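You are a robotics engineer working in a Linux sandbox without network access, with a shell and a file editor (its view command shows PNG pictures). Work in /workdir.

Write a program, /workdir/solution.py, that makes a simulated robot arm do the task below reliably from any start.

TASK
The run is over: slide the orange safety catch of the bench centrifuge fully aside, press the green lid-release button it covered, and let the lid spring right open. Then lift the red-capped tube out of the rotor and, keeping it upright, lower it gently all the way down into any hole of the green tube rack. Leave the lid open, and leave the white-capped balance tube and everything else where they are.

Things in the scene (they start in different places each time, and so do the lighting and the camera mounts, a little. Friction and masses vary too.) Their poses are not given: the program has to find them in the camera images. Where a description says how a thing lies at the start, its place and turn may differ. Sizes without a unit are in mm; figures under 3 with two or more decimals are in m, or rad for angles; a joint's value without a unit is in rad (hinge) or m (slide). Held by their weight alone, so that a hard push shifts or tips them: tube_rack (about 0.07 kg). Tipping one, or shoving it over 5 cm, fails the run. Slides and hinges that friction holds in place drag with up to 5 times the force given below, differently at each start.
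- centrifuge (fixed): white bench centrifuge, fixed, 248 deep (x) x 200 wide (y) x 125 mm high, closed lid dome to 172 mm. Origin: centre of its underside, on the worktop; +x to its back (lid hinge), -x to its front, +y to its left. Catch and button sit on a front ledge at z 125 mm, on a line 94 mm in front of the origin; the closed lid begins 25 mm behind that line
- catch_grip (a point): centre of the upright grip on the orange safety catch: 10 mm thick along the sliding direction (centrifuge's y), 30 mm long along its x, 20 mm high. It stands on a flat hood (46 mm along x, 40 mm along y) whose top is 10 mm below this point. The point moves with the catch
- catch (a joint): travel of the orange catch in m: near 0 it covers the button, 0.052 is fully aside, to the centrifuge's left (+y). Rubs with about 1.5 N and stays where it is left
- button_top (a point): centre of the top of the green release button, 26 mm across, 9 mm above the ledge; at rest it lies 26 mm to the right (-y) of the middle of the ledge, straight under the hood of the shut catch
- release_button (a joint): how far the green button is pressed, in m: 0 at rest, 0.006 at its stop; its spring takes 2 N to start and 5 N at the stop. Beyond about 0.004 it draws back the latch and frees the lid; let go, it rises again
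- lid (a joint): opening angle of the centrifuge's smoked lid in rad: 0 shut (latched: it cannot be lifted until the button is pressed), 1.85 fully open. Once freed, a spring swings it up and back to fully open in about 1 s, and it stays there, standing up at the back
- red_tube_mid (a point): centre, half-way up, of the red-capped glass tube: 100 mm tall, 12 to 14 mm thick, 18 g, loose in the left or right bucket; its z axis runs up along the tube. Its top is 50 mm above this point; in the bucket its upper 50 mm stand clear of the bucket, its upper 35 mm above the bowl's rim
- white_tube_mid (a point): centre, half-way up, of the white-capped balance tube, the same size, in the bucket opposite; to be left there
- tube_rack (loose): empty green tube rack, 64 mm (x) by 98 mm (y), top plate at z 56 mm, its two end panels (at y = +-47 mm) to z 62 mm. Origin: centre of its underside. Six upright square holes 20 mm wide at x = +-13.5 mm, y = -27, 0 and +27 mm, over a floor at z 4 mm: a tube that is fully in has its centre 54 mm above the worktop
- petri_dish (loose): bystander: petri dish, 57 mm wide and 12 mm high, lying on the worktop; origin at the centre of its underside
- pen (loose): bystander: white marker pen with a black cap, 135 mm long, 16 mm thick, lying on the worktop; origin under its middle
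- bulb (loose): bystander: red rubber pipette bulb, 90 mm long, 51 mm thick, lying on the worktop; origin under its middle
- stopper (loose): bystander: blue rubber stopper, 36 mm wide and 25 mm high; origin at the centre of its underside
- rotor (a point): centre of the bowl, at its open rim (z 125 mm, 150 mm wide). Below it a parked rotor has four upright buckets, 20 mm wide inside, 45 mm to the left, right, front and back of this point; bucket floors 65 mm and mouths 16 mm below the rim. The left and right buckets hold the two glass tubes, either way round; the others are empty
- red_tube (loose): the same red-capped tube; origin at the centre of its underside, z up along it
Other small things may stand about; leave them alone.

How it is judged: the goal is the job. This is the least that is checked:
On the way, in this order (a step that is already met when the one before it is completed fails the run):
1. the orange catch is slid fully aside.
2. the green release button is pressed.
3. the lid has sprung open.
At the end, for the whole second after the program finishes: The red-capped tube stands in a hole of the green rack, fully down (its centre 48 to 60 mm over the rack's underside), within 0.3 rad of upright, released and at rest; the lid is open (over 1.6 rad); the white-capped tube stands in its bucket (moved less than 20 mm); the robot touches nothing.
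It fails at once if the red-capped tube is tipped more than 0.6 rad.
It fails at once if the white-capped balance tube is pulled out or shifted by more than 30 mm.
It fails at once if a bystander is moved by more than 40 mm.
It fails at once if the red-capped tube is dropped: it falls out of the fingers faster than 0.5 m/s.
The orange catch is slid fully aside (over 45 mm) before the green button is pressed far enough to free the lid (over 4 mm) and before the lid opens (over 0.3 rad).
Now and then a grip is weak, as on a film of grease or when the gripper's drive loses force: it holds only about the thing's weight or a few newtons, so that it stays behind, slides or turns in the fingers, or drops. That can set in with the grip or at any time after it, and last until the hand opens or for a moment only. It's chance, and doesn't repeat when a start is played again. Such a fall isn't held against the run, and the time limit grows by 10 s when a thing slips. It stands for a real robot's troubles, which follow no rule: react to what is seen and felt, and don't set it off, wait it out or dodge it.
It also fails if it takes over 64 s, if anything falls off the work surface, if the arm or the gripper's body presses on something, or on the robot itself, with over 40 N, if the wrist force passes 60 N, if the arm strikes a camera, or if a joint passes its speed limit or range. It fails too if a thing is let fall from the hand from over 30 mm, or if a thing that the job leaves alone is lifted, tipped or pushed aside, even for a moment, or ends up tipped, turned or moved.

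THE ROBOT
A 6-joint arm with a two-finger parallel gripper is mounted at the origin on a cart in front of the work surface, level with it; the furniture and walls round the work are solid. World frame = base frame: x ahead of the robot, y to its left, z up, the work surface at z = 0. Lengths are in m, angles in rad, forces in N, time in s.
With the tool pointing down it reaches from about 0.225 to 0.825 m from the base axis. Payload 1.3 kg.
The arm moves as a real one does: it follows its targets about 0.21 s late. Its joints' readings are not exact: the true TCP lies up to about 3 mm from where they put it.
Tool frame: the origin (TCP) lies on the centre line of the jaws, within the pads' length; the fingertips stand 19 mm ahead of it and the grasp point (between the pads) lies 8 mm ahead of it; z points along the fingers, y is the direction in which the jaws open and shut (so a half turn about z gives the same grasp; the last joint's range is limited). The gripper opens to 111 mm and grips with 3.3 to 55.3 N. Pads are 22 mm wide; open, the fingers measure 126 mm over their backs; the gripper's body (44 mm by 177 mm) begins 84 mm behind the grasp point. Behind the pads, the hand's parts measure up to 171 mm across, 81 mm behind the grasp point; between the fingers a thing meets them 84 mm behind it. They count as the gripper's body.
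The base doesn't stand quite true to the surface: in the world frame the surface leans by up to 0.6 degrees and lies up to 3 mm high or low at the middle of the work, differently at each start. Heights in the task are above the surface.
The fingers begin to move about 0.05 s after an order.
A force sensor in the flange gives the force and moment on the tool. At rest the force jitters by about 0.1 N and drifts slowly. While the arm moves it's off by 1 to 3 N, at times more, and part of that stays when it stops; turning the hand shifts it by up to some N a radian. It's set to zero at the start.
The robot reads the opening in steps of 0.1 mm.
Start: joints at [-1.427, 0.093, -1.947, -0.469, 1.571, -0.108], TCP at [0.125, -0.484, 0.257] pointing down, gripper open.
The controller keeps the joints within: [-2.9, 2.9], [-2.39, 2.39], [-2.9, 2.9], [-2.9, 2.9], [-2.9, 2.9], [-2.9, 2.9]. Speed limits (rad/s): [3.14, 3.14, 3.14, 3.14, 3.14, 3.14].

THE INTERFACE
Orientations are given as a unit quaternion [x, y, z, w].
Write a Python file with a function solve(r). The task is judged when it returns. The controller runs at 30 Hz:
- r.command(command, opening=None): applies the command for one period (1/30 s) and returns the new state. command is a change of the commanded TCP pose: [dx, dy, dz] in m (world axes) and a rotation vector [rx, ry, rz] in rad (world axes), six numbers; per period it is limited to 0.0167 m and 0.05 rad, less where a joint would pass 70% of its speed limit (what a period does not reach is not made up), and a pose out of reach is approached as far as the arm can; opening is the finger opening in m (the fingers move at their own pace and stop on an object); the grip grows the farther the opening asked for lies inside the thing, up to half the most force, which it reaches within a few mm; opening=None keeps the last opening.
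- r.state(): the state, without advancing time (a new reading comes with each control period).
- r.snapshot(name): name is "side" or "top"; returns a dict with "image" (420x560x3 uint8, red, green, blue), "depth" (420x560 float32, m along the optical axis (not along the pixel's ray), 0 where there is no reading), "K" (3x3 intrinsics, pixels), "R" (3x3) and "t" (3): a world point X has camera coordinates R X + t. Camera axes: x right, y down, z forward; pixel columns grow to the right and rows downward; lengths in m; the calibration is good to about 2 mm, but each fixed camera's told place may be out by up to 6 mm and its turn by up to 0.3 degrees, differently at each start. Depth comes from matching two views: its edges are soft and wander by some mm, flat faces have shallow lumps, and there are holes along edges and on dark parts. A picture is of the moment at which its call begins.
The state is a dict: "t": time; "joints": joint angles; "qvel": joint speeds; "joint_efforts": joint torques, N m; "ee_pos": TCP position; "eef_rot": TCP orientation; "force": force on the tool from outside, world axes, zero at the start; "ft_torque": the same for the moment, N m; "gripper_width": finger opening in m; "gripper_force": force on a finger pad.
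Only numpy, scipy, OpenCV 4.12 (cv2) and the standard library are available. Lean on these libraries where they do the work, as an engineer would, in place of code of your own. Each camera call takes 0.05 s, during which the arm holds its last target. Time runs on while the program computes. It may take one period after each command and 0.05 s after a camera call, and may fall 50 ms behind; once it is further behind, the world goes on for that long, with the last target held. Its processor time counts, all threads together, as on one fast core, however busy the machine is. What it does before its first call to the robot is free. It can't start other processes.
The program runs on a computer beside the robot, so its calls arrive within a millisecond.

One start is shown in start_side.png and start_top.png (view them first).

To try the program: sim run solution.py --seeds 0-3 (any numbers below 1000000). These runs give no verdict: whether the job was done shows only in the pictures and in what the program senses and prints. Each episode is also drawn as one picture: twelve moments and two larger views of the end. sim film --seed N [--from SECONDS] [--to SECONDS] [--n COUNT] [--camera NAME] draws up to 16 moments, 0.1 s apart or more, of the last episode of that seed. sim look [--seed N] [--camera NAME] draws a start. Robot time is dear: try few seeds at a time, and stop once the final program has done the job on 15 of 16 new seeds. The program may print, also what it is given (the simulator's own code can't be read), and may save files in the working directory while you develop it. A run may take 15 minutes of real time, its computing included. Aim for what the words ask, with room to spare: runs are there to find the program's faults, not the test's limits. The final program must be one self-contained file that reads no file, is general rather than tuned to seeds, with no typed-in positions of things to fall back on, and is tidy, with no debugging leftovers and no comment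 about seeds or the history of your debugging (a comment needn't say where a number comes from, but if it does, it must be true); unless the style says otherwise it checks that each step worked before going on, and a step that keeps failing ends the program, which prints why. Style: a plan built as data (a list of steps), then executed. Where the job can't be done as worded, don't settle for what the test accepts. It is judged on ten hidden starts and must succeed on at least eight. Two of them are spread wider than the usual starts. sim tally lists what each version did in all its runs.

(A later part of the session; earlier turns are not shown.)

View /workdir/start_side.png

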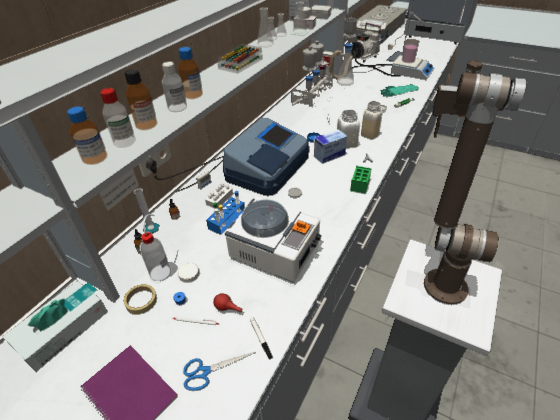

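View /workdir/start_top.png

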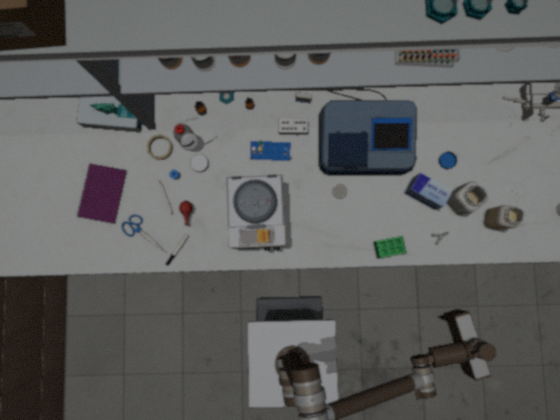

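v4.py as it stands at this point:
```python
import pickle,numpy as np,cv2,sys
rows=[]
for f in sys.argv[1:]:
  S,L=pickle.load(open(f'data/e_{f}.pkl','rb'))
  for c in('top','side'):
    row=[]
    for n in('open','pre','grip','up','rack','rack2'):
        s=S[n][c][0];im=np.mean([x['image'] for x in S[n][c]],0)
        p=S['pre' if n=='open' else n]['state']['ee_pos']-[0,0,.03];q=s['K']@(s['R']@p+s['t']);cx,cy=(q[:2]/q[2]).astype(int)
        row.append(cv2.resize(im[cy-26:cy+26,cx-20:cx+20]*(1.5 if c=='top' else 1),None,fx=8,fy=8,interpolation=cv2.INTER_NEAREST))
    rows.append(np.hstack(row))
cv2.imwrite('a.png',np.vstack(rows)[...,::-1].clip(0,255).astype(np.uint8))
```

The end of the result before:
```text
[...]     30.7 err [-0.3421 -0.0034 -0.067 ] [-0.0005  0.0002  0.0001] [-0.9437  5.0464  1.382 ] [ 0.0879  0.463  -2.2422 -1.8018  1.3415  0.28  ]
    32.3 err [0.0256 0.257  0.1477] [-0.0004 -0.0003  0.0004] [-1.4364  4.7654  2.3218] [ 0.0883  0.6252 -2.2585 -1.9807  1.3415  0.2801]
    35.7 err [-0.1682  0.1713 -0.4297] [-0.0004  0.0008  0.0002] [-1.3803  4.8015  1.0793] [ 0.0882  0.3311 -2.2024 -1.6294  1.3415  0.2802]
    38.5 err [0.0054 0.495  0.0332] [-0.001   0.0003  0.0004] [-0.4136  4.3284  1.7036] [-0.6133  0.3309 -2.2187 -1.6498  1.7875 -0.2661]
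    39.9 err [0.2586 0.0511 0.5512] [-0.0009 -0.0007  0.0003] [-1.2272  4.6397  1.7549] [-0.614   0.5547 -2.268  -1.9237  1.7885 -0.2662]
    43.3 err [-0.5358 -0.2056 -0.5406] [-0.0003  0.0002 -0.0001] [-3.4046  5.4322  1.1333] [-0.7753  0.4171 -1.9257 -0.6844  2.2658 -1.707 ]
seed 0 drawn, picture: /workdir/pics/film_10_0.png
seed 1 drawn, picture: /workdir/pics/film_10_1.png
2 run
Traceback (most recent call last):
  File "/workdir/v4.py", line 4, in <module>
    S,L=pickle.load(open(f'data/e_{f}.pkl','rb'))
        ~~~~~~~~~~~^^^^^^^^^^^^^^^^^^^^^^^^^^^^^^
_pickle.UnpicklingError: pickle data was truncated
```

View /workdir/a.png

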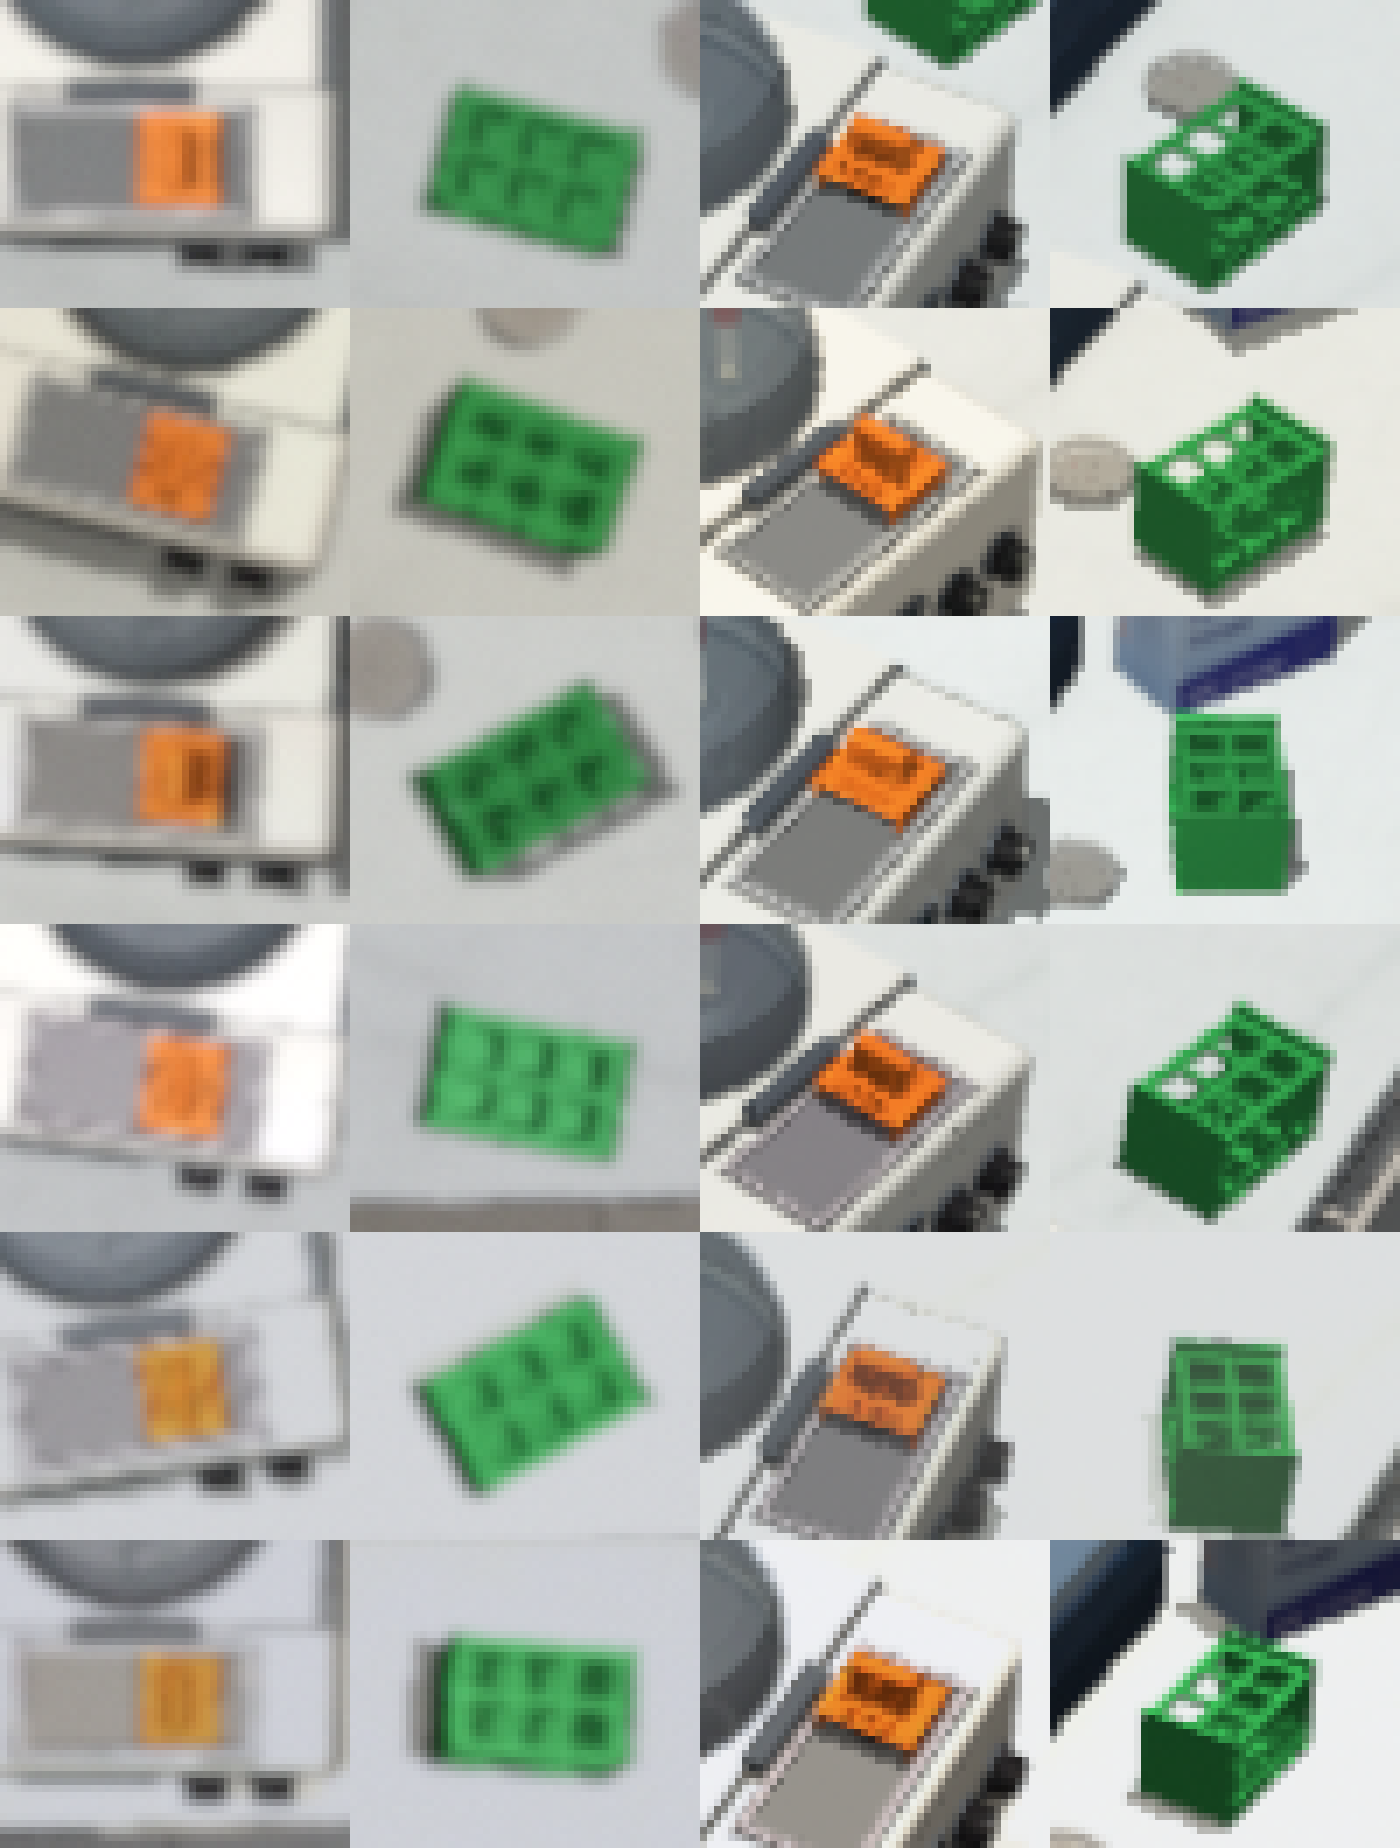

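```bash
cd /workdir; ls -la data; cat > salv.py <<'E'
import pickle,numpy as np
for f in('39940','35399'):
    u=pickle._Unpickler(open(f'data/e_{f}.pkl','rb'))
    try:u.load()
    except Exception as e:print(e)
    for st in u.metastack:
        if len(st) and isinstance(st[0],str) and st[0]=='start':
            S={k:v for k,v in zip(st[::2],st[1::2]) if 'state' in v};print(S.keys())
            pickle.dump((S,None),open(f'data/e_s{f}.pkl','wb'))
E
python3 salv.py; sed -i "s/for n in('open'.*/for n in list(S)[1:]:/" v4.py; python3 v4.py s39940 s35399
```

View /workdir/a.png

View /workdir/pics/film_10_1.png

```text
total 285472
drwxr-xr-x 2 agent agent     4096 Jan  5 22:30 .
drwxr-xr-x 4 agent agent     4096 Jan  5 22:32 ..
-rw-r--r-- 1 agent agent 67108864 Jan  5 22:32 e_35399.pkl
-rw-r--r-- 1 agent agent 67108864 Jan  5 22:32 e_39940.pkl
-rw-r--r-- 1 agent agent 26349153 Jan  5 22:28 g_34815.pkl
-rw-r--r-- 1 agent agent 26349153 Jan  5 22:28 g_35399.pkl
-rw-r--r-- 1 agent agent 26349153 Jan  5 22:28 g_36941.pkl
-rw-r--r-- 1 agent agent 26349153 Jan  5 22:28 g_38097.pkl
-rw-r--r-- 1 agent agent 26349153 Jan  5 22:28 g_39940.pkl
-rw-r--r-- 1 agent agent 26349153 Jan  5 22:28 g_46774.pkl

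dict_keys(['start', 'open', 'pre', 'grip'])

dict_keys(['start', 'open', 'pre', 'grip'])
```

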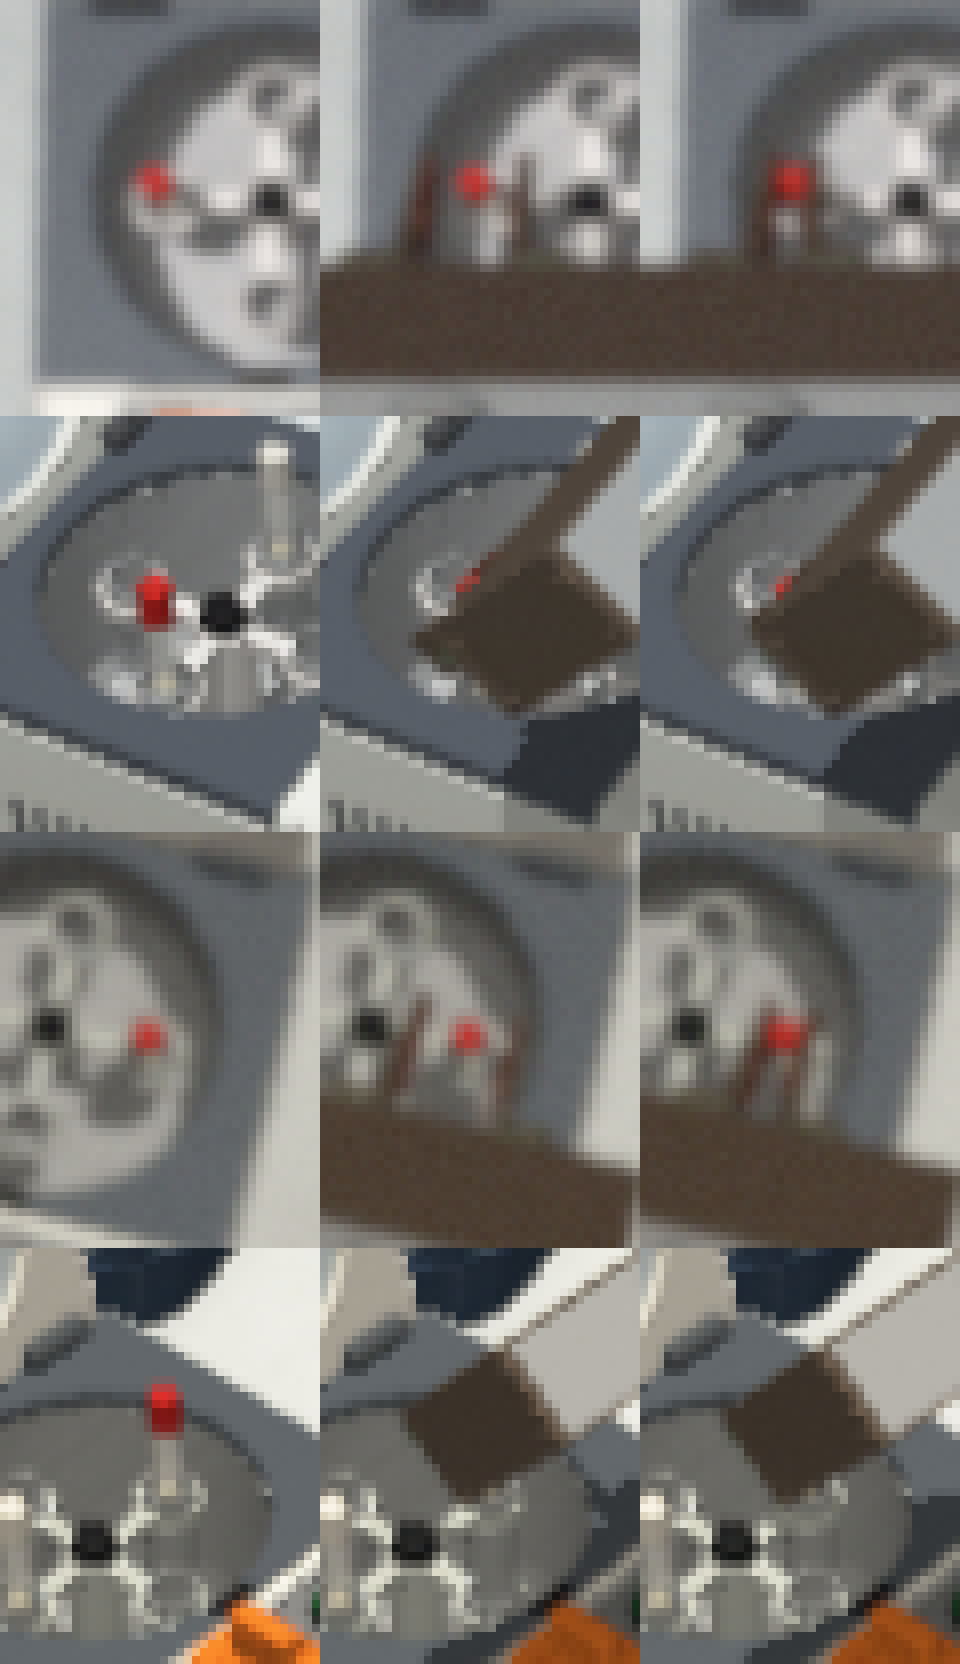

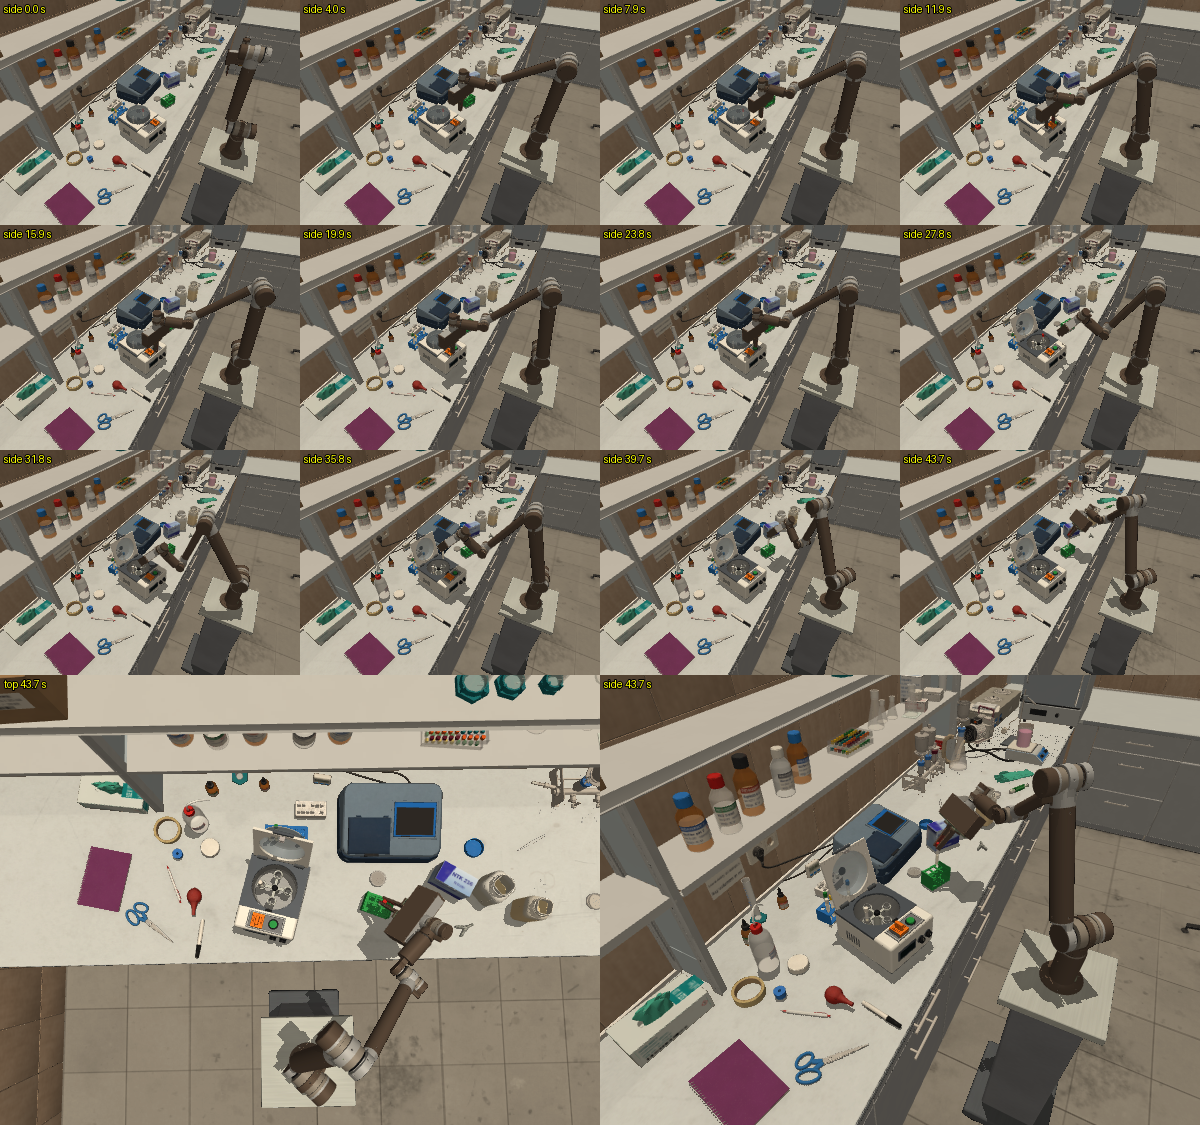

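```bash
cd /workdir; python3 -c "
import pickle
for f in('s39940','s35399'):
    S,_=pickle.load(open(f'data/e_{f}.pkl','rb'));s=S['grip']['state'];print(s['gripper_width'],s['gripper_force'])"
rm data/e_3*.pkl
cat > solution.py <<'E'
"""Open the bench centrifuge and stand its red-capped tube in the green rack.

The cameras are out by more than the clearance of a rack hole, so they are tied
to the arm twice: at the centrifuge by touching it, and at the rack by seeing
the held tube and the hole in the same picture.  PLAN, at the end, lists the steps.
"""
from collections import namedtuple

import cv2
import numpy as np
from scipy.optimize import least_squares
from scipy.spatial.transform import Rotation

# Robot.  Lengths are in m, angles in rad, forces in N throughout.
RATE = 30
LAG = 0.21
TIP_AHEAD = 0.019
GRASP_AHEAD = 0.008
PAD_HALF_WIDTH = 0.011
UP = np.array([0.0, 0.0, 1.0])

# Centrifuge, in its own frame.
BODY_SIZE = (0.200, 0.248)
LEDGE_X, LEDGE_Z = -0.094, 0.125
BARE_LEDGE_Y = -0.072
BUTTON_Y, BUTTON_Z = -0.026, 0.134
CATCH_TRAVEL = 0.052
ASIDE_Y = BUTTON_Y + CATCH_TRAVEL
HOOD_Z = 0.140
GRIP_HALF_LENGTH, GRIP_HALF_THICKNESS = 0.015, 0.005
ROTOR_X = 0.027
BUCKET_FLOOR_Z = 0.060

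# Tube and rack.  "The cap" as a point is the middle of the red cap.
CAP_OVER_FOOT = 0.092
RACK_SIZE = (0.064, 0.098)
RACK_PLATE_Z, RACK_FLOOR_Z = 0.056, 0.004
RACK_BOXES = [((-0.032, 0.032), (-0.049, 0.049), (0.0, 0.056)),
              ((-0.032, 0.032), (-0.049, -0.045), (0.0, 0.062)),
              ((-0.032, 0.032), (0.045, 0.049), (0.0, 0.062))]
MIDDLE_HOLES_X = (-0.0135, 0.0135)

# The hand leans back and holds the glass under the cap, leaving the cap in view.
HAND_LEAN = 0.7
CAP_IN_HAND = np.array([0.006, 0.0, 0.021])  # from the grasp point: ahead, left, up
TUBE_OPENING = 0.032

# Colours: centre and half width of the hue in degrees, least saturation.
ORANGE = (28, 17, 0.45)
GREEN = (135, 30, 0.35)
RED = (0, 14, 0.5)


class StepFailed(Exception):
    """A step did not have its effect."""


class TubeLost(StepFailed):
    """The tube is no longer between the fingers."""


def require(condition, why):
    if not condition:
        raise StepFailed(why)


# ------------------------------------------------------------------ geometry

def turn(yaw):
    return Rotation.from_euler("z", yaw)


def hand(yaw, lean=0.0):
    """Tool pointing down, jaws across the heading `yaw`, fingertips `lean` ahead."""
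    return Rotation.from_euler("xyz", [np.pi, -lean, yaw])


def wrap(angle, period):
    return (angle + period / 2) % period - period / 2


class Frame:
    """Pose of a thing that stands on the worktop."""

    def __init__(self, origin, yaw):
        self.origin, self.yaw = np.array(origin, float), yaw
        self.axes = turn(yaw).as_matrix().T

    def world(self, x, y, z):
        return self.origin + np.array([x, y, z]) @ self.axes

    def local(self, point):
        return (point - self.origin) @ self.axes.T

    def pin(self, axis, point, value):
        """Shift along one axis so that `point` gets the coordinate `value` on it."""
        self.origin += self.axes[axis] * (self.local(point)[axis] - value)


# ---------------------------------------------------------------- perception

def pixels(mask):
    return np.argwhere(mask)[:, ::-1].astype(float)


def blobs(mask, least=1):
    """Connected regions of at least `least` pixels, largest first."""
    _, labels, stats, _ = cv2.connectedComponentsWithStats(mask.astype(np.uint8))
    areas = stats[1:, cv2.CC_STAT_AREA]
    return [labels == i + 1 for i in np.argsort(-areas) if areas[i] >= least]


def rectangle(points):
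    """Centre, (short, long) sides and heading of the long side of the bounding rectangle."""
    centre, size, degrees = cv2.minAreaRect(np.float32(points[:, :2] * 1000))
    heading = np.radians(degrees) + (np.pi / 2 if size[1] > size[0] else 0)
    return np.array(centre) / 1000, np.sort(size) / 1000, heading


class Camera:
    """A fixed camera, the worktop as it sees it, and its latest picture."""

    def __init__(self, robot, name):
        self.robot, self.name = robot, name
        shot = robot.snapshot(name)
        self.K, self.R = np.array(shot["K"], float), np.array(shot["R"], float)
        self.eye = -self.R.T @ shot["t"]
        shape = shot["depth"].shape
        self.pixel_rays = np.float32(self.rays(pixels(np.ones(shape))).reshape(*shape, 3))
        self.normal, self.altitude = UP, self.eye[2]

    def look(self, frames=3):
        """Take a picture, averaged over some frames."""
        image = depth = readings = np.float32(0)
        for _ in range(frames):
            shot = self.robot.snapshot(self.name)
            image = image + shot["image"]
            depth = depth + shot["depth"]
            readings = readings + (shot["depth"] > 0)
        self.rgb = image / (255 * frames)
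        self.hsv = cv2.cvtColor(self.rgb, cv2.COLOR_RGB2HSV)
        self.depth = np.where(readings > 0, depth / np.maximum(readings, 1), np.nan)

    def rays(self, uv):
        uv = np.atleast_2d(uv)
        return np.c_[uv, np.ones(len(uv))] @ (np.linalg.inv(self.K).T @ self.R)

    def project(self, points):
        seen = (points - self.eye) @ (self.K @ self.R).T
        return seen[..., :2] / seen[..., 2:]

    def cloud(self):
        return np.float32(self.eye) + self.pixel_rays * self.depth[..., None]

    def height(self, points):
        """Height over the worktop."""
        return (points - self.eye) @ self.normal + self.altitude

    def on_worktop(self, xy):
        return np.r_[xy[:2], -self.height(np.r_[xy[:2], 0.0])]

    def on_plane(self, uv, point, normal):
        """Where the pixels' rays meet a plane."""
        rays = self.rays(uv)
        return self.eye + rays * ((point - self.eye) @ normal / (rays @ normal))[:, None]

    def at_height(self, uv, height):
        return self.on_plane(uv, self.on_worktop(self.eye) + height * UP, self.normal)

    def in_reach(self):
        x, y, _ = np.moveaxis(self.cloud(), -1, 0)
        return (x > 0.2) & (x < 0.85) & (np.abs(y) < 0.65)

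    def fit_worktop(self):
        points = self.cloud()[self.in_reach()][::3].astype(float)
        for band in (0.03, 0.01, 0.006, 0.005):
            flat = points[np.abs(self.height(points)) < band]
            a, b, c = np.linalg.lstsq(np.c_[flat[:, :2], np.ones(len(flat))], flat[:, 2], rcond=None)[0]
            self.normal = np.array([-a, -b, 1.0])
            self.altitude = self.normal @ self.eye - c

    def coloured(self, colour):
        hue, spread, saturation = colour
        off = np.abs(self.hsv[..., 0] - hue)
        return ((np.minimum(off, 360 - off) < spread)
                & (self.hsv[..., 1] > saturation) & (self.hsv[..., 2] > 0.1))

    def around(self, point, radius):
        """The pixels whose rays pass within `radius` of a point."""
        u, v = self.project(point)
        rows, columns = np.ogrid[:self.depth.shape[0], :self.depth.shape[1]]
        reach = radius * self.K[0, 0] / (self.R[2] @ (point - self.eye))
        return (columns - u) ** 2 + (rows - v) ** 2 < reach ** 2

    def excess(self, channel):
        """How far one colour channel stands above both others."""
        return self.rgb[..., channel] - np.maximum(self.rgb[..., channel - 1], self.rgb[..., channel - 2])

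    def centroid(self, blob, channel):
        """Sub-pixel centre of a blob whose colour is strong in one channel."""
        blob = cv2.dilate(blob.astype(np.uint8), np.ones((3, 3), np.uint8)) > 0
        strength = self.excess(channel)[blob]
        weights = np.clip(strength / strength.max(), 0.25, 0.7) - 0.25
        return np.average(pixels(blob), axis=0, weights=weights)


def find_catch(camera):
    """Middle of the top of the catch's hood, and its pixels."""
    level = np.abs(camera.height(camera.cloud()) - HOOD_Z) < 0.03
    fitting = level & camera.in_reach()
    for blob in blobs(camera.coloured(ORANGE) & (camera.hsv[..., 2] > 0.25), 50):
        if fitting[blob].mean() > 0.6:
            points = camera.at_height(pixels(blob), HOOD_Z)
            short, long = rectangle(points)[1]
            if short > 0.028 and long < 0.07:
                return points.mean(axis=0), blob
    raise StepFailed(f"the {camera.name} camera does not see the orange catch")


def find_centrifuge(camera):
    """Pose from the outline of the body and the shut catch on it."""
    catch, catch_pixels = find_catch(camera)
    tall = np.abs(camera.height(camera.cloud()) - 0.15) < 0.045
    tall = cv2.morphologyEx(tall.astype(np.uint8), cv2.MORPH_OPEN, np.ones((7, 7), np.uint8))
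    body = max(blobs(tall, 500), key=lambda blob: blob[catch_pixels].sum(), default=None)
    require(body is not None, "no centrifuge under the orange catch")
    centre, size, yaw = rectangle(camera.at_height(pixels(body), LEDGE_Z))
    require(np.abs(size - BODY_SIZE).max() < 0.03, "the thing under the catch is not the centrifuge's size")
    if (centre - catch[:2]) @ [np.cos(yaw), np.sin(yaw)] < 0:
        yaw += np.pi
    return Frame(catch - turn(yaw).apply([LEDGE_X, BUTTON_Y, HOOD_Z]), wrap(yaw, 2 * np.pi))


def find_button(camera, expected):
    found = blobs(camera.coloured(GREEN) & camera.around(expected, 0.035), 12)
    require(found, f"the {camera.name} camera does not see the green button")
    return camera.at_height(camera.centroid(found[0], 1), BUTTON_Z)[0]


def green_outline(camera, blob, zoom=4):
    """Sub-pixel outline of a green blob: where the green falls to half of that just inside."""
    corner = np.maximum(pixels(blob).min(axis=0).astype(int) - 5, 0)
    end = pixels(blob).max(axis=0).astype(int) + 6
    green = camera.excess(1)[corner[1]:end[1], corner[0]:end[0]]
    green = green - np.median(np.r_[green[0], green[-1]])
    green = cv2.resize(green, None, fx=zoom, fy=zoom, interpolation=cv2.INTER_CUBIC)
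    inside = cv2.dilate(green, cv2.getStructuringElement(cv2.MORPH_ELLIPSE, (3 * zoom + 1,) * 2))
    mask = (green > inside / 2) & (green > 0.15 * green.max())
    contours, _ = cv2.findContours(mask.astype(np.uint8), cv2.RETR_EXTERNAL, cv2.CHAIN_APPROX_NONE)
    return (max(contours, key=cv2.contourArea)[::2, 0] + 0.5) / zoom - 0.5 + corner


def fit_rack(camera, outline, guess):
    """Fit the rack's silhouette to an outline; returns its pose and the misfit in pixels."""
    boxes = [np.stack(np.meshgrid(*box), axis=-1).reshape(-1, 3) for box in RACK_BOXES]

    def distance_outside(corners):
        hull = corners[cv2.convexHull(np.float32(corners), returnPoints=False)[:, 0]]
        edges = np.roll(hull, -1, axis=0) - hull
        normals = edges[:, ::-1] * [1, -1] / np.linalg.norm(edges, axis=1, keepdims=True)
        return (outline @ normals.T - (hull * normals).sum(axis=1)).max(axis=1)

    def misfit(pose):
        rack = Frame(camera.on_worktop(pose), pose[2])
        return np.min([distance_outside(camera.project(rack.origin + box @ rack.axes)) for box in boxes], axis=0)

    fit = least_squares(misfit, guess, x_scale=[0.001, 0.001, 0.02], loss="soft_l1", f_scale=0.4, max_nfev=20)
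    return Frame(camera.on_worktop(fit.x), fit.x[2]), np.abs(fit.fun).mean()


def find_rack(camera):
    low = camera.in_reach() & (np.abs(camera.height(camera.cloud()) - 0.03) < 0.045)
    for blob in blobs(camera.coloured(GREEN), 200):
        centre, size, heading = rectangle(camera.at_height(pixels(blob), RACK_PLATE_Z / 2))
        if low[blob].mean() > 0.6 and np.abs(size - RACK_SIZE).max() < 0.03:
            rack, misfit = fit_rack(camera, green_outline(camera, blob), [*centre, heading + np.pi / 2])
            if misfit < 0.6:
                return rack
    raise StepFailed("the green rack is not in clear view")


def cap_pixel(camera, expected, radius):
    """Centre of the reddest blob near a point, or None."""
    red = camera.excess(0)
    found = blobs(camera.coloured(RED) & (red > 0.13) & camera.around(expected, radius), 3)
    return camera.centroid(max(found, key=lambda blob: red[blob].sum()), 0) if found else None


def find_cap(top, side, expected, radius):
    """The red cap: on the top camera's ray, as high as the side camera (or else depth) puts it."""
    above = cap_pixel(top, expected, radius)
    require(above is not None, "the red cap is not to be seen where it should be")
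    ray = top.rays(above)[0]
    aside = cap_pixel(side, top.on_plane(above, expected, UP)[0], 0.05)
    if aside is not None:
        rays = np.c_[ray, -side.rays(aside)[0]]
        lengths, miss, _, _ = np.linalg.lstsq(rays, side.eye - top.eye, rcond=None)
        if np.sqrt(miss[0]) < 0.008:
            return top.eye + ray * lengths[0]
    u, v = np.round(above).astype(int)
    depths = top.depth[v - 1:v + 2, u - 1:u + 2]
    require(np.isfinite(depths).any(), "the height of the red cap cannot be measured")
    return top.eye + ray * np.nanmin(depths)


def lid_is_open(camera, centrifuge):
    """The lid stands tall behind the bowl and nothing is left over the bowl's middle."""
    x, y, z = centrifuge.local(camera.cloud()[camera.around(centrifuge.world(0.08, 0, 0.2), 0.25)]).T
    bowl = z[np.hypot(x - ROTOR_X, y) < 0.03]
    edge = x[(np.abs(y) < 0.08) & (np.abs(x - 0.13) < 0.1) & (np.abs(z - 0.30) < 0.03)]
    return len(bowl) > 20 and np.median(bowl) < LEDGE_Z and len(edge) > 20 and np.median(edge) > 0.124


# -------------------------------------------------------------------- motion

class Arm:
    """Smooth and guarded moves; keeps track of the commanded pose."""

    def __init__(self, robot):
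        self.robot = robot
        self.sync()

    @property
    def state(self):
        return self.robot.state()

    @property
    def position(self):
        return np.array(self.state["ee_pos"])

    def sync(self):
        """Take the measured pose as the commanded one; true once the arm has settled."""
        self.target, self.attitude = self.position, Rotation.from_quat(self.state["eef_rot"])

    def tick(self, target, attitude, opening=None):
        change = np.r_[target - self.target, (attitude * self.attitude.inv()).as_rotvec()]
        self.target, self.attitude = target, attitude
        return self.robot.command(change, opening)

    def wait(self, seconds, opening=None):
        """Hold still; returns the mean force meanwhile."""
        ticks = range(round(seconds * RATE))
        return np.mean([self.tick(self.target, self.attitude, opening)["force"] for _ in ticks], axis=0)

    def settle(self):
        self.wait(0.3)
        for _ in range(8):
            before = self.position
            self.wait(0.1)
            if np.linalg.norm(self.position - before) < 0.0002:
                break

    def move(self, target, attitude=None, opening=None, acceleration=1.2):
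        """Minimum-jerk straight move."""
        start, first = self.target, self.attitude
        swing = np.zeros(3) if attitude is None else (attitude * first.inv()).as_rotvec()
        distance = np.linalg.norm(target - start)
        seconds = max(0.25, distance / 0.24, np.linalg.norm(swing) / 0.6, np.sqrt(5.8 * distance / acceleration))
        for u in np.linspace(0, 1, int(seconds * RATE) + 2)[1:]:
            share = u ** 3 * (10 - 15 * u + 6 * u * u)
            self.tick(start + (target - start) * share, Rotation.from_rotvec(swing * share) * first, opening)

    def push(self, direction, legs, limit, relax=True):
        """Advance by legs of (distance, speed) until resisted by `limit` newtons.

        Returns the TCP position at the contact, or None if the way was free.
        """
        unloaded = self.wait(0.15)
        strides = [np.full(ticks, distance / ticks) for distance, speed in legs
                   if (ticks := int(np.ceil(distance / speed * RATE))) > 0]
        for stride in np.concatenate(strides + [np.zeros(round(1.5 * LAG * RATE))]):
            force = self.tick(self.target + direction * stride, self.attitude)["force"]
            if (unloaded - force) @ direction > limit:
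                contact = self.position
                lead = (self.target - contact) @ direction
                self.tick(self.target - direction * (lead + 0.0005 * relax), self.attitude)
                return contact
        return None


# ----------------------------------------------------------------- the steps

class Job:
    """What is known of the scene, and the steps that work on it."""

    def __init__(self, robot):
        self.arm = Arm(robot)
        self.top, self.side = Camera(robot, "top"), Camera(robot, "side")
        self.centrifuge = None
        self.hole = None            # centre of the chosen hole, at worktop level
        self.heading = None         # of the leaning hand
        self.rack_heading = None
        self.cap_in_hand = CAP_IN_HAND

    def tips_to(self, x, y, z, opening=None):
        """Move the tips of the upright fingers to a point of the centrifuge."""
        self.arm.move(self.centrifuge.world(x, y, z + TIP_AHEAD), hand(self.centrifuge.yaw), opening)

    def tips_over(self, x, y, z, opening):
        """Go to a point of the centrifuge by way of a height that clears the catch."""
        clear = HOOD_Z + 0.036
        here = self.centrifuge.local(self.arm.target)
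        if here[2] - TIP_AHEAD < clear - 0.002:
            self.tips_to(*here[:2], clear)
        self.tips_to(x, y, clear, opening)
        for _ in range(10):
            if abs(self.arm.state["gripper_width"] - opening) > 0.004:
                self.arm.wait(0.1)
        self.tips_to(x, y, z)
        self.arm.wait(0.25)

    def cap_from_tcp(self):
        return hand(self.heading, HAND_LEAN).apply([0, 0, GRASP_AHEAD]) + turn(self.heading).apply(self.cap_in_hand)

    def held_cap(self):
        return self.arm.position + self.cap_from_tcp()

    def cap_to(self, point, opening=None, acceleration=0.5):
        """Move the leaning hand so that the cap of a held tube would be at `point`."""
        self.arm.move(point - self.cap_from_tcp(), hand(self.heading, HAND_LEAN), opening, acceleration)

    def cap_over_hole(self, foot_height):
        return self.hole + (foot_height + CAP_OVER_FOOT) * UP

    def see_cap(self, expected, radius=0.03):
        self.top.look()
        self.side.look(2)
        return find_cap(self.top, self.side, expected, radius)

    def check_held(self):
        if self.arm.state["gripper_width"] < 0.008:
            raise TubeLost("the tube slipped out of the fingers")

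    def survey(self):
        for camera in (self.top, self.side):
            camera.look(6)
            camera.fit_worktop()
        self.centrifuge = find_centrifuge(self.top)
        try:
            self.centrifuge.origin += (find_catch(self.side)[0] - find_catch(self.top)[0]) / 2
        except StepFailed as why:
            print(f"{why}; going by the top camera alone")

    def approach(self):
        self.tips_to(LEDGE_X, BARE_LEDGE_Y, 0.2, opening=0.0)
        self.arm.wait(0.3)
        self.arm.settle()
        self.arm.sync()

    def feel_ledge(self):
        self.tips_over(LEDGE_X - 0.003, BARE_LEDGE_Y, LEDGE_Z + 0.014, opening=0.0)
        contact = self.arm.push(-UP, [(0.028, 0.012)], limit=3.5)
        require(contact is not None, "the ledge is not where it was seen")
        self.centrifuge.pin(2, contact, LEDGE_Z + TIP_AHEAD)

    def slide_catch(self):
        """Straddle the grip and push it to its stop with the inside of one finger."""
        frame, opening = self.centrifuge, 0.05
        slack = opening / 2 - GRIP_HALF_THICKNESS
        self.tips_over(LEDGE_X, BUTTON_Y, HOOD_Z + 0.005, opening)
        contact = self.arm.push(frame.axes[1], [(slack + CATCH_TRAVEL, 0.04), (0.035, 0.025)], limit=12.0)
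        self.arm.move(self.arm.target - 0.008 * frame.axes[1])
        require(contact is not None, "the catch's stop was not felt")
        require(abs(frame.local(contact)[1] - slack - ASIDE_Y) < 0.016, "the catch stuck on its way")
        frame.pin(1, contact, ASIDE_Y + slack)

    def feel_catch_front(self):
        frame = self.centrifuge
        touching = LEDGE_X - GRIP_HALF_LENGTH - PAD_HALF_WIDTH
        self.tips_over(touching - 0.018, ASIDE_Y, HOOD_Z + 0.005, opening=0.0)
        contact = self.arm.push(frame.axes[0], [(0.038, 0.015)], limit=3.5)
        self.arm.move(self.arm.target - 0.008 * frame.axes[0])
        require(contact is not None, "the grip of the catch was not felt at its stop")
        frame.pin(0, contact, touching)

    def check_catch(self):
        """See the catch a full travel from the button, and tie both cameras to the felt button."""
        self.tips_to(LEDGE_X - 0.1, ASIDE_Y + 0.03, HOOD_Z + 0.036)
        self.arm.wait(0.25)
        button = self.centrifuge.world(LEDGE_X, BUTTON_Y, BUTTON_Z)
        for camera in (self.top, self.side):
            camera.look()
        travel = (find_catch(self.top)[0] - find_button(self.top, button)) @ self.centrifuge.axes[1]
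        require(travel > CATCH_TRAVEL - 0.005, f"the catch is only {travel * 1000:.0f} mm aside")
        self.top.eye += button - find_button(self.top, button)
        self.side.eye += button - find_button(self.side, button)

    def press_button(self):
        self.tips_over(LEDGE_X - 0.001, BUTTON_Y, BUTTON_Z + 0.004, opening=0.0)
        contact = self.arm.push(-UP, [(0.018, 0.012)], limit=8.0)
        self.arm.wait(0.3)
        self.tips_to(LEDGE_X - 0.004, BUTTON_Y, 0.21)
        require(contact is not None, "the button's stop was not felt")
        pressed = BUTTON_Z + TIP_AHEAD - self.centrifuge.local(contact)[2]
        require(pressed > 0.004, f"the button went down only {pressed * 1000:.1f} mm")

    def check_lid(self):
        self.heading = self.centrifuge.yaw
        self.cap_to(self.centrifuge.world(-0.05, 0, 0.25), TUBE_OPENING)
        for _ in range(4):
            self.arm.wait(0.3)
            self.top.look()
            if lid_is_open(self.top, self.centrifuge):
                return
        raise StepFailed("the lid has not sprung fully open")

    def choose_hole(self):
        """Pick a middle hole and a heading at which the hand's body keeps clear of the neighbours."""
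        self.top.look(6)
        rack = find_rack(self.top)
        cloud = self.top.cloud()[self.top.around(rack.origin, 0.3)] - rack.origin
        tall = cloud[(cloud[:, 2] > 0.1) & (cloud[:, 2] < 0.22)]

        def cost(heading):
            x, y, _ = turn(-heading).apply(np.vstack([tall, np.ones(3)])).T
            gap = np.hypot(np.maximum(np.abs(x + 0.085) - 0.05, 0), np.maximum(np.abs(y) - 0.1, 0))
            return np.sum(gap < 0.015) + 5 * abs(heading - 0.9)

        self.rack_heading = min(np.arange(0.0, 1.55, 0.15), key=cost)
        ahead = turn(self.rack_heading).apply([1, 0, 0])
        self.hole = min((rack.world(x, 0, 0) for x in MIDDLE_HOLES_X), key=lambda hole: hole @ ahead)

    def grasp_tube(self):
        frame, cap_z = self.centrifuge, BUCKET_FLOOR_Z + CAP_OVER_FOOT
        seen = self.see_cap(frame.world(ROTOR_X, 0, cap_z), radius=0.07)
        require(abs(frame.local(seen)[2] - cap_z) < 0.015, "the red-capped tube does not stand in a bucket")
        cap = self.top.at_height(self.top.project(seen), cap_z)[0]
        self.cap_in_hand = CAP_IN_HAND
        self.cap_to(cap + 0.06 * UP, TUBE_OPENING, acceleration=1.0)
        self.cap_to(cap + 0.01 * UP)
        self.arm.wait(0.2)
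        self.arm.push(-UP, [(0.01, 0.02)], limit=3.5)
        self.arm.wait(0.4, opening=0.016)
        self.arm.wait(0.4, opening=0.0)
        width = self.arm.state["gripper_width"]
        if not 0.009 < width < 0.016:
            self.arm.wait(0.4, TUBE_OPENING)
            self.cap_to(cap + 0.06 * UP)
            raise StepFailed(f"the fingers closed to {width * 1000:.1f} mm, which is not the tube")

    def lift_tube(self):
        self.arm.move(self.arm.target + 0.12 * UP, acceleration=0.3)
        self.arm.wait(0.2)
        self.check_held()

    def carry_tube(self):
        height = (self.arm.target + self.cap_from_tcp())[2]
        self.heading = self.rack_heading
        self.cap_to(np.r_[self.hole[:2], height], acceleration=0.35)
        self.check_held()

    def line_up(self):
        """Hover over the hole and learn from the picture where the cap really is."""
        hover = self.cap_over_hole(RACK_PLATE_Z + 0.02)
        self.cap_to(hover)
        self.arm.settle()
        self.check_held()
        error = self.see_cap(hover) - self.held_cap()
        self.cap_in_hand = self.cap_in_hand + turn(-self.heading).apply(error)

    def enter_hole(self):
        self.cap_to(self.cap_over_hole(RACK_PLATE_Z + 0.009))
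        self.arm.settle()
        contact = self.arm.push(-UP, [(0.024, 0.015)], limit=2.5)
        require(contact is None, "blocked")
        self.see_cap(self.held_cap())

    def lower_tube(self):
        left = (self.held_cap() - self.cap_over_hole(RACK_FLOOR_Z))[2]
        self.arm.push(-UP, [(left - 0.008, 0.02), (0.014, 0.007)], limit=2.0)
        self.arm.wait(0.2)
        left = (self.see_cap(self.held_cap()) - self.cap_over_hole(RACK_FLOOR_Z))[2]
        require(left < 0.006, "high")

    def release_tube(self):
        self.arm.wait(0.5, TUBE_OPENING)
        self.arm.move(self.arm.target + 0.07 * UP, acceleration=0.5)
        self.arm.settle()

    def check_result(self):
        seated = self.cap_over_hole(RACK_FLOOR_Z)
        off = self.see_cap(seated) - seated
        require(abs(off[2]) < 0.007 and np.hypot(*off[:2]) < 0.018, "the tube does not stand in its hole")
        require(lid_is_open(self.top, self.centrifuge), "the lid is no longer open")


PLAN = [Job.survey, Job.approach, Job.feel_ledge, Job.slide_catch, Job.feel_catch_front, Job.check_catch, Job.press_button,
        Job.check_lid, Job.choose_hole, Job.grasp_tube, Job.lift_tube, Job.carry_tube, Job.line_up, Job.enter_hole,
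        Job.lower_tube, Job.release_tube, Job.check_result]


def solve(r):
    job = Job(r)
    for s in PLAN:
        s(job)
E
cat > tail.py <<'E'

# ---- development recorder
import pickle, sys, time
np.set_printoptions(precision=1,suppress=True,linewidth=200)
_solve=solve
def _who():
    f=sys._getframe(1);n=''
    while f:
        if isinstance(f.f_locals.get('self'),Job): n=f.f_code.co_name;_J[0]=f.f_locals['self']
        f=f.f_back
    return n
_J=[None];_V=[];_L=[]
_look=Camera.look
def _l(self,*a,**k):
    _look(self,*a,**k);n=_who();j=_J[0]
    _V.append(dict(step=n,name=self.name,rgb=self.rgb,depth=self.depth,K=self.K,R=self.R,eye=self.eye.copy(),normal=self.normal,altitude=self.altitude,state=self.robot.state(),hole=j.hole,heading=j.heading,cf=j.centrifuge and (j.centrifuge.origin.copy(),j.centrifuge.yaw)))
Camera.look=_l
_fc=find_cap
def find_cap(t,s,e,r):
    c=_fc(t,s,e,r);n=_who();j=_J[0];st=j.arm.state;a=cap_pixel(s,c,.05)
    print(f"{st['t']:.1f} {n} cap-exp",(c-e)*1e3,'cap-held',turn(-j.heading).apply(c-j.held_cap())*1e3,'vs seat',(c-j.cap_over_hole(RACK_FLOOR_Z))*1e3,'side',None if a is None else a-s.project(c),'w %.1f F %.1f'%(st['gripper_width']*1e3,st['gripper_force']));return c
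_pin=Frame.pin
def _p(self,a,p,v): print('pin',a,'%.1f'%((self.local(p)[a]-v)*1e3),end='; ');_pin(self,a,p,v)
Frame.pin=_p
class _R:
    def __init__(s,r): s.r=r;s.state=r.state;s.snapshot=r.snapshot
    def command(s,c,o=None):
        n=_who();st=s.r.command(c,_hook(n,o,s.r));_L.append((n,_J[0].arm.target.copy(),st));return st
def _hook(n,o,r): return o
def solve(r):
    try:_solve(_R(r))
    finally:
        k='%d'%(abs(_V[0]['eye'][0])*1e6);print('log',k,'end t %.1f'%r.state()['t'],'heading',_J[0].rack_heading,'hole',None if _J[0].hole is None else _J[0].hole*1e3)
        H=[s for n,_,s in _L if n in('lift_tube','carry_tube','line_up','enter_hole','lower_tube')]
        if H: print('held: width %.1f..%.1f force %.1f..%.1f'%tuple(f([s[q]*m for s in H]) for q,m in(('gripper_width',1e3),('gripper_force',1)) for f in(min,max)),'q',np.abs([s['joints'] for _,_,s in _L]).max(0).round(2).tolist())
        for v in _V: v['rgb']=np.uint8(v['rgb']*255+.5);v['depth']=v['depth'] if v['name']=='top' or v['step']=='line_up' else v['depth'].astype(np.float16)
        pickle.dump((_V[:36],_L),open(f'data/r_{k}.pkl','wb'))
E
cat solution.py tail.py > dev.py; sim run dev.py --seeds 2-4 --film
```

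```text
0.011770999999999998 27.64207363128662
0.011770999999999998 27.626392332458636
seed 2: stopped at 15.18 s: the program stopped with an error, or used up its computing time (15.18 s, 0.05 s of it while the program computed)
  peaks (forces smoothed over 0.04 s; joint_speed as a share of its limit): {'wrist_N': 19.02, 'joint_speed': 0.39}
  printed:
    Traceback (most recent call last):
      File "/workdir/dev.py", line 626, in solve
        try:_solve(_R(r))
            ~~~~~~^^^^^^^
      File "/workdir/dev.py", line 595, in solve
        s(job)
        ~^^^^^
      File "/workdir/dev.py", line 486, in check_catch
        self.side.eye += button - find_button(self.side, button)
                                  ~~~~~~~~~~~^^^^^^^^^^^^^^^^^^^
      File "/workdir/dev.py", line 236, in find_button
        require(found, f"the {camera.name} camera does not see the green button")
        ~~~~~~~^^^^^^^^^^^^^^^^^^^^^^^^^^^^^^^^^^^^^^^^^^^^^^^^^^^^^^^^^^^^^^^^^^
      File "/workdir/dev.py", line 64, in require
        raise StepFailed(why)
    program.StepFailed: the side camera does not see the green button
    pin 2 3.5; pin 1 -11.5; pin 0 -5.3; log 365325 end t 15.2 heading None hole None
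seed 3: stopped at 15.97 s: the program stopped with an error, or used up its computing time (15.97 s)
  peaks (forces smoothed over 0.04 s; joint_speed as a share of its limit): {'wrist_N': 18.85, 'joint_speed': 0.4}
  printed:
    Traceback (most recent call last):
      File "/workdir/dev.py", line 626, in solve
        try:_solve(_R(r))
            ~~~~~~^^^^^^^
      File "/workdir/dev.py", line 595, in solve
        s(job)
        ~^^^^^
      File "/workdir/dev.py", line 486, in check_catch
        self.side.eye += button - find_button(self.side, button)
                                  ~~~~~~~~~~~^^^^^^^^^^^^^^^^^^^
      File "/workdir/dev.py", line 236, in find_button
        require(found, f"the {camera.name} camera does not see the green button")
        ~~~~~~~^^^^^^^^^^^^^^^^^^^^^^^^^^^^^^^^^^^^^^^^^^^^^^^^^^^^^^^^^^^^^^^^^^
      File "/workdir/dev.py", line 64, in require
        raise StepFailed(why)
    program.StepFailed: the side camera does not see the green button
    pin 2 -4.3; pin 1 -4.2; pin 0 1.8; log 366762 end t 16.0 heading None hole None
seed 4: stopped at 20.97 s: the program stopped with an error, or used up its computing time (20.97 s, 0.05 s of it while the program computed)
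  peaks (forces smoothed over 0.04 s; joint_speed as a share of its limit): {'wrist_N': 16.47, 'joint_speed': 0.62}
  printed:
    Traceback (most recent call last):
      File "/workdir/dev.py", line 626, in solve
        try:_solve(_R(r))
            ~~~~~~^^^^^^^
      File "/workdir/dev.py", line 595, in solve
        s(job)
        ~^^^^^
      File "/workdir/dev.py", line 510, in choose_hole
        rack = find_rack(self.top)
      File "/workdir/dev.py", line 279, in find_rack
        raise StepFailed("the green rack is not in clear view")
    program.StepFailed: the green rack is not in clear view
    pin 2 7.0; pin 1 -2.3; pin 0 1.9; log 394036 end t 21.0 heading None hole None
seed 2 drawn, picture: /workdir/pics/film_13_2.png
seed 3 drawn, picture: /workdir/pics/film_13_3.png
seed 4 drawn, picture: /workdir/pics/film_13_4.png
3 run
```

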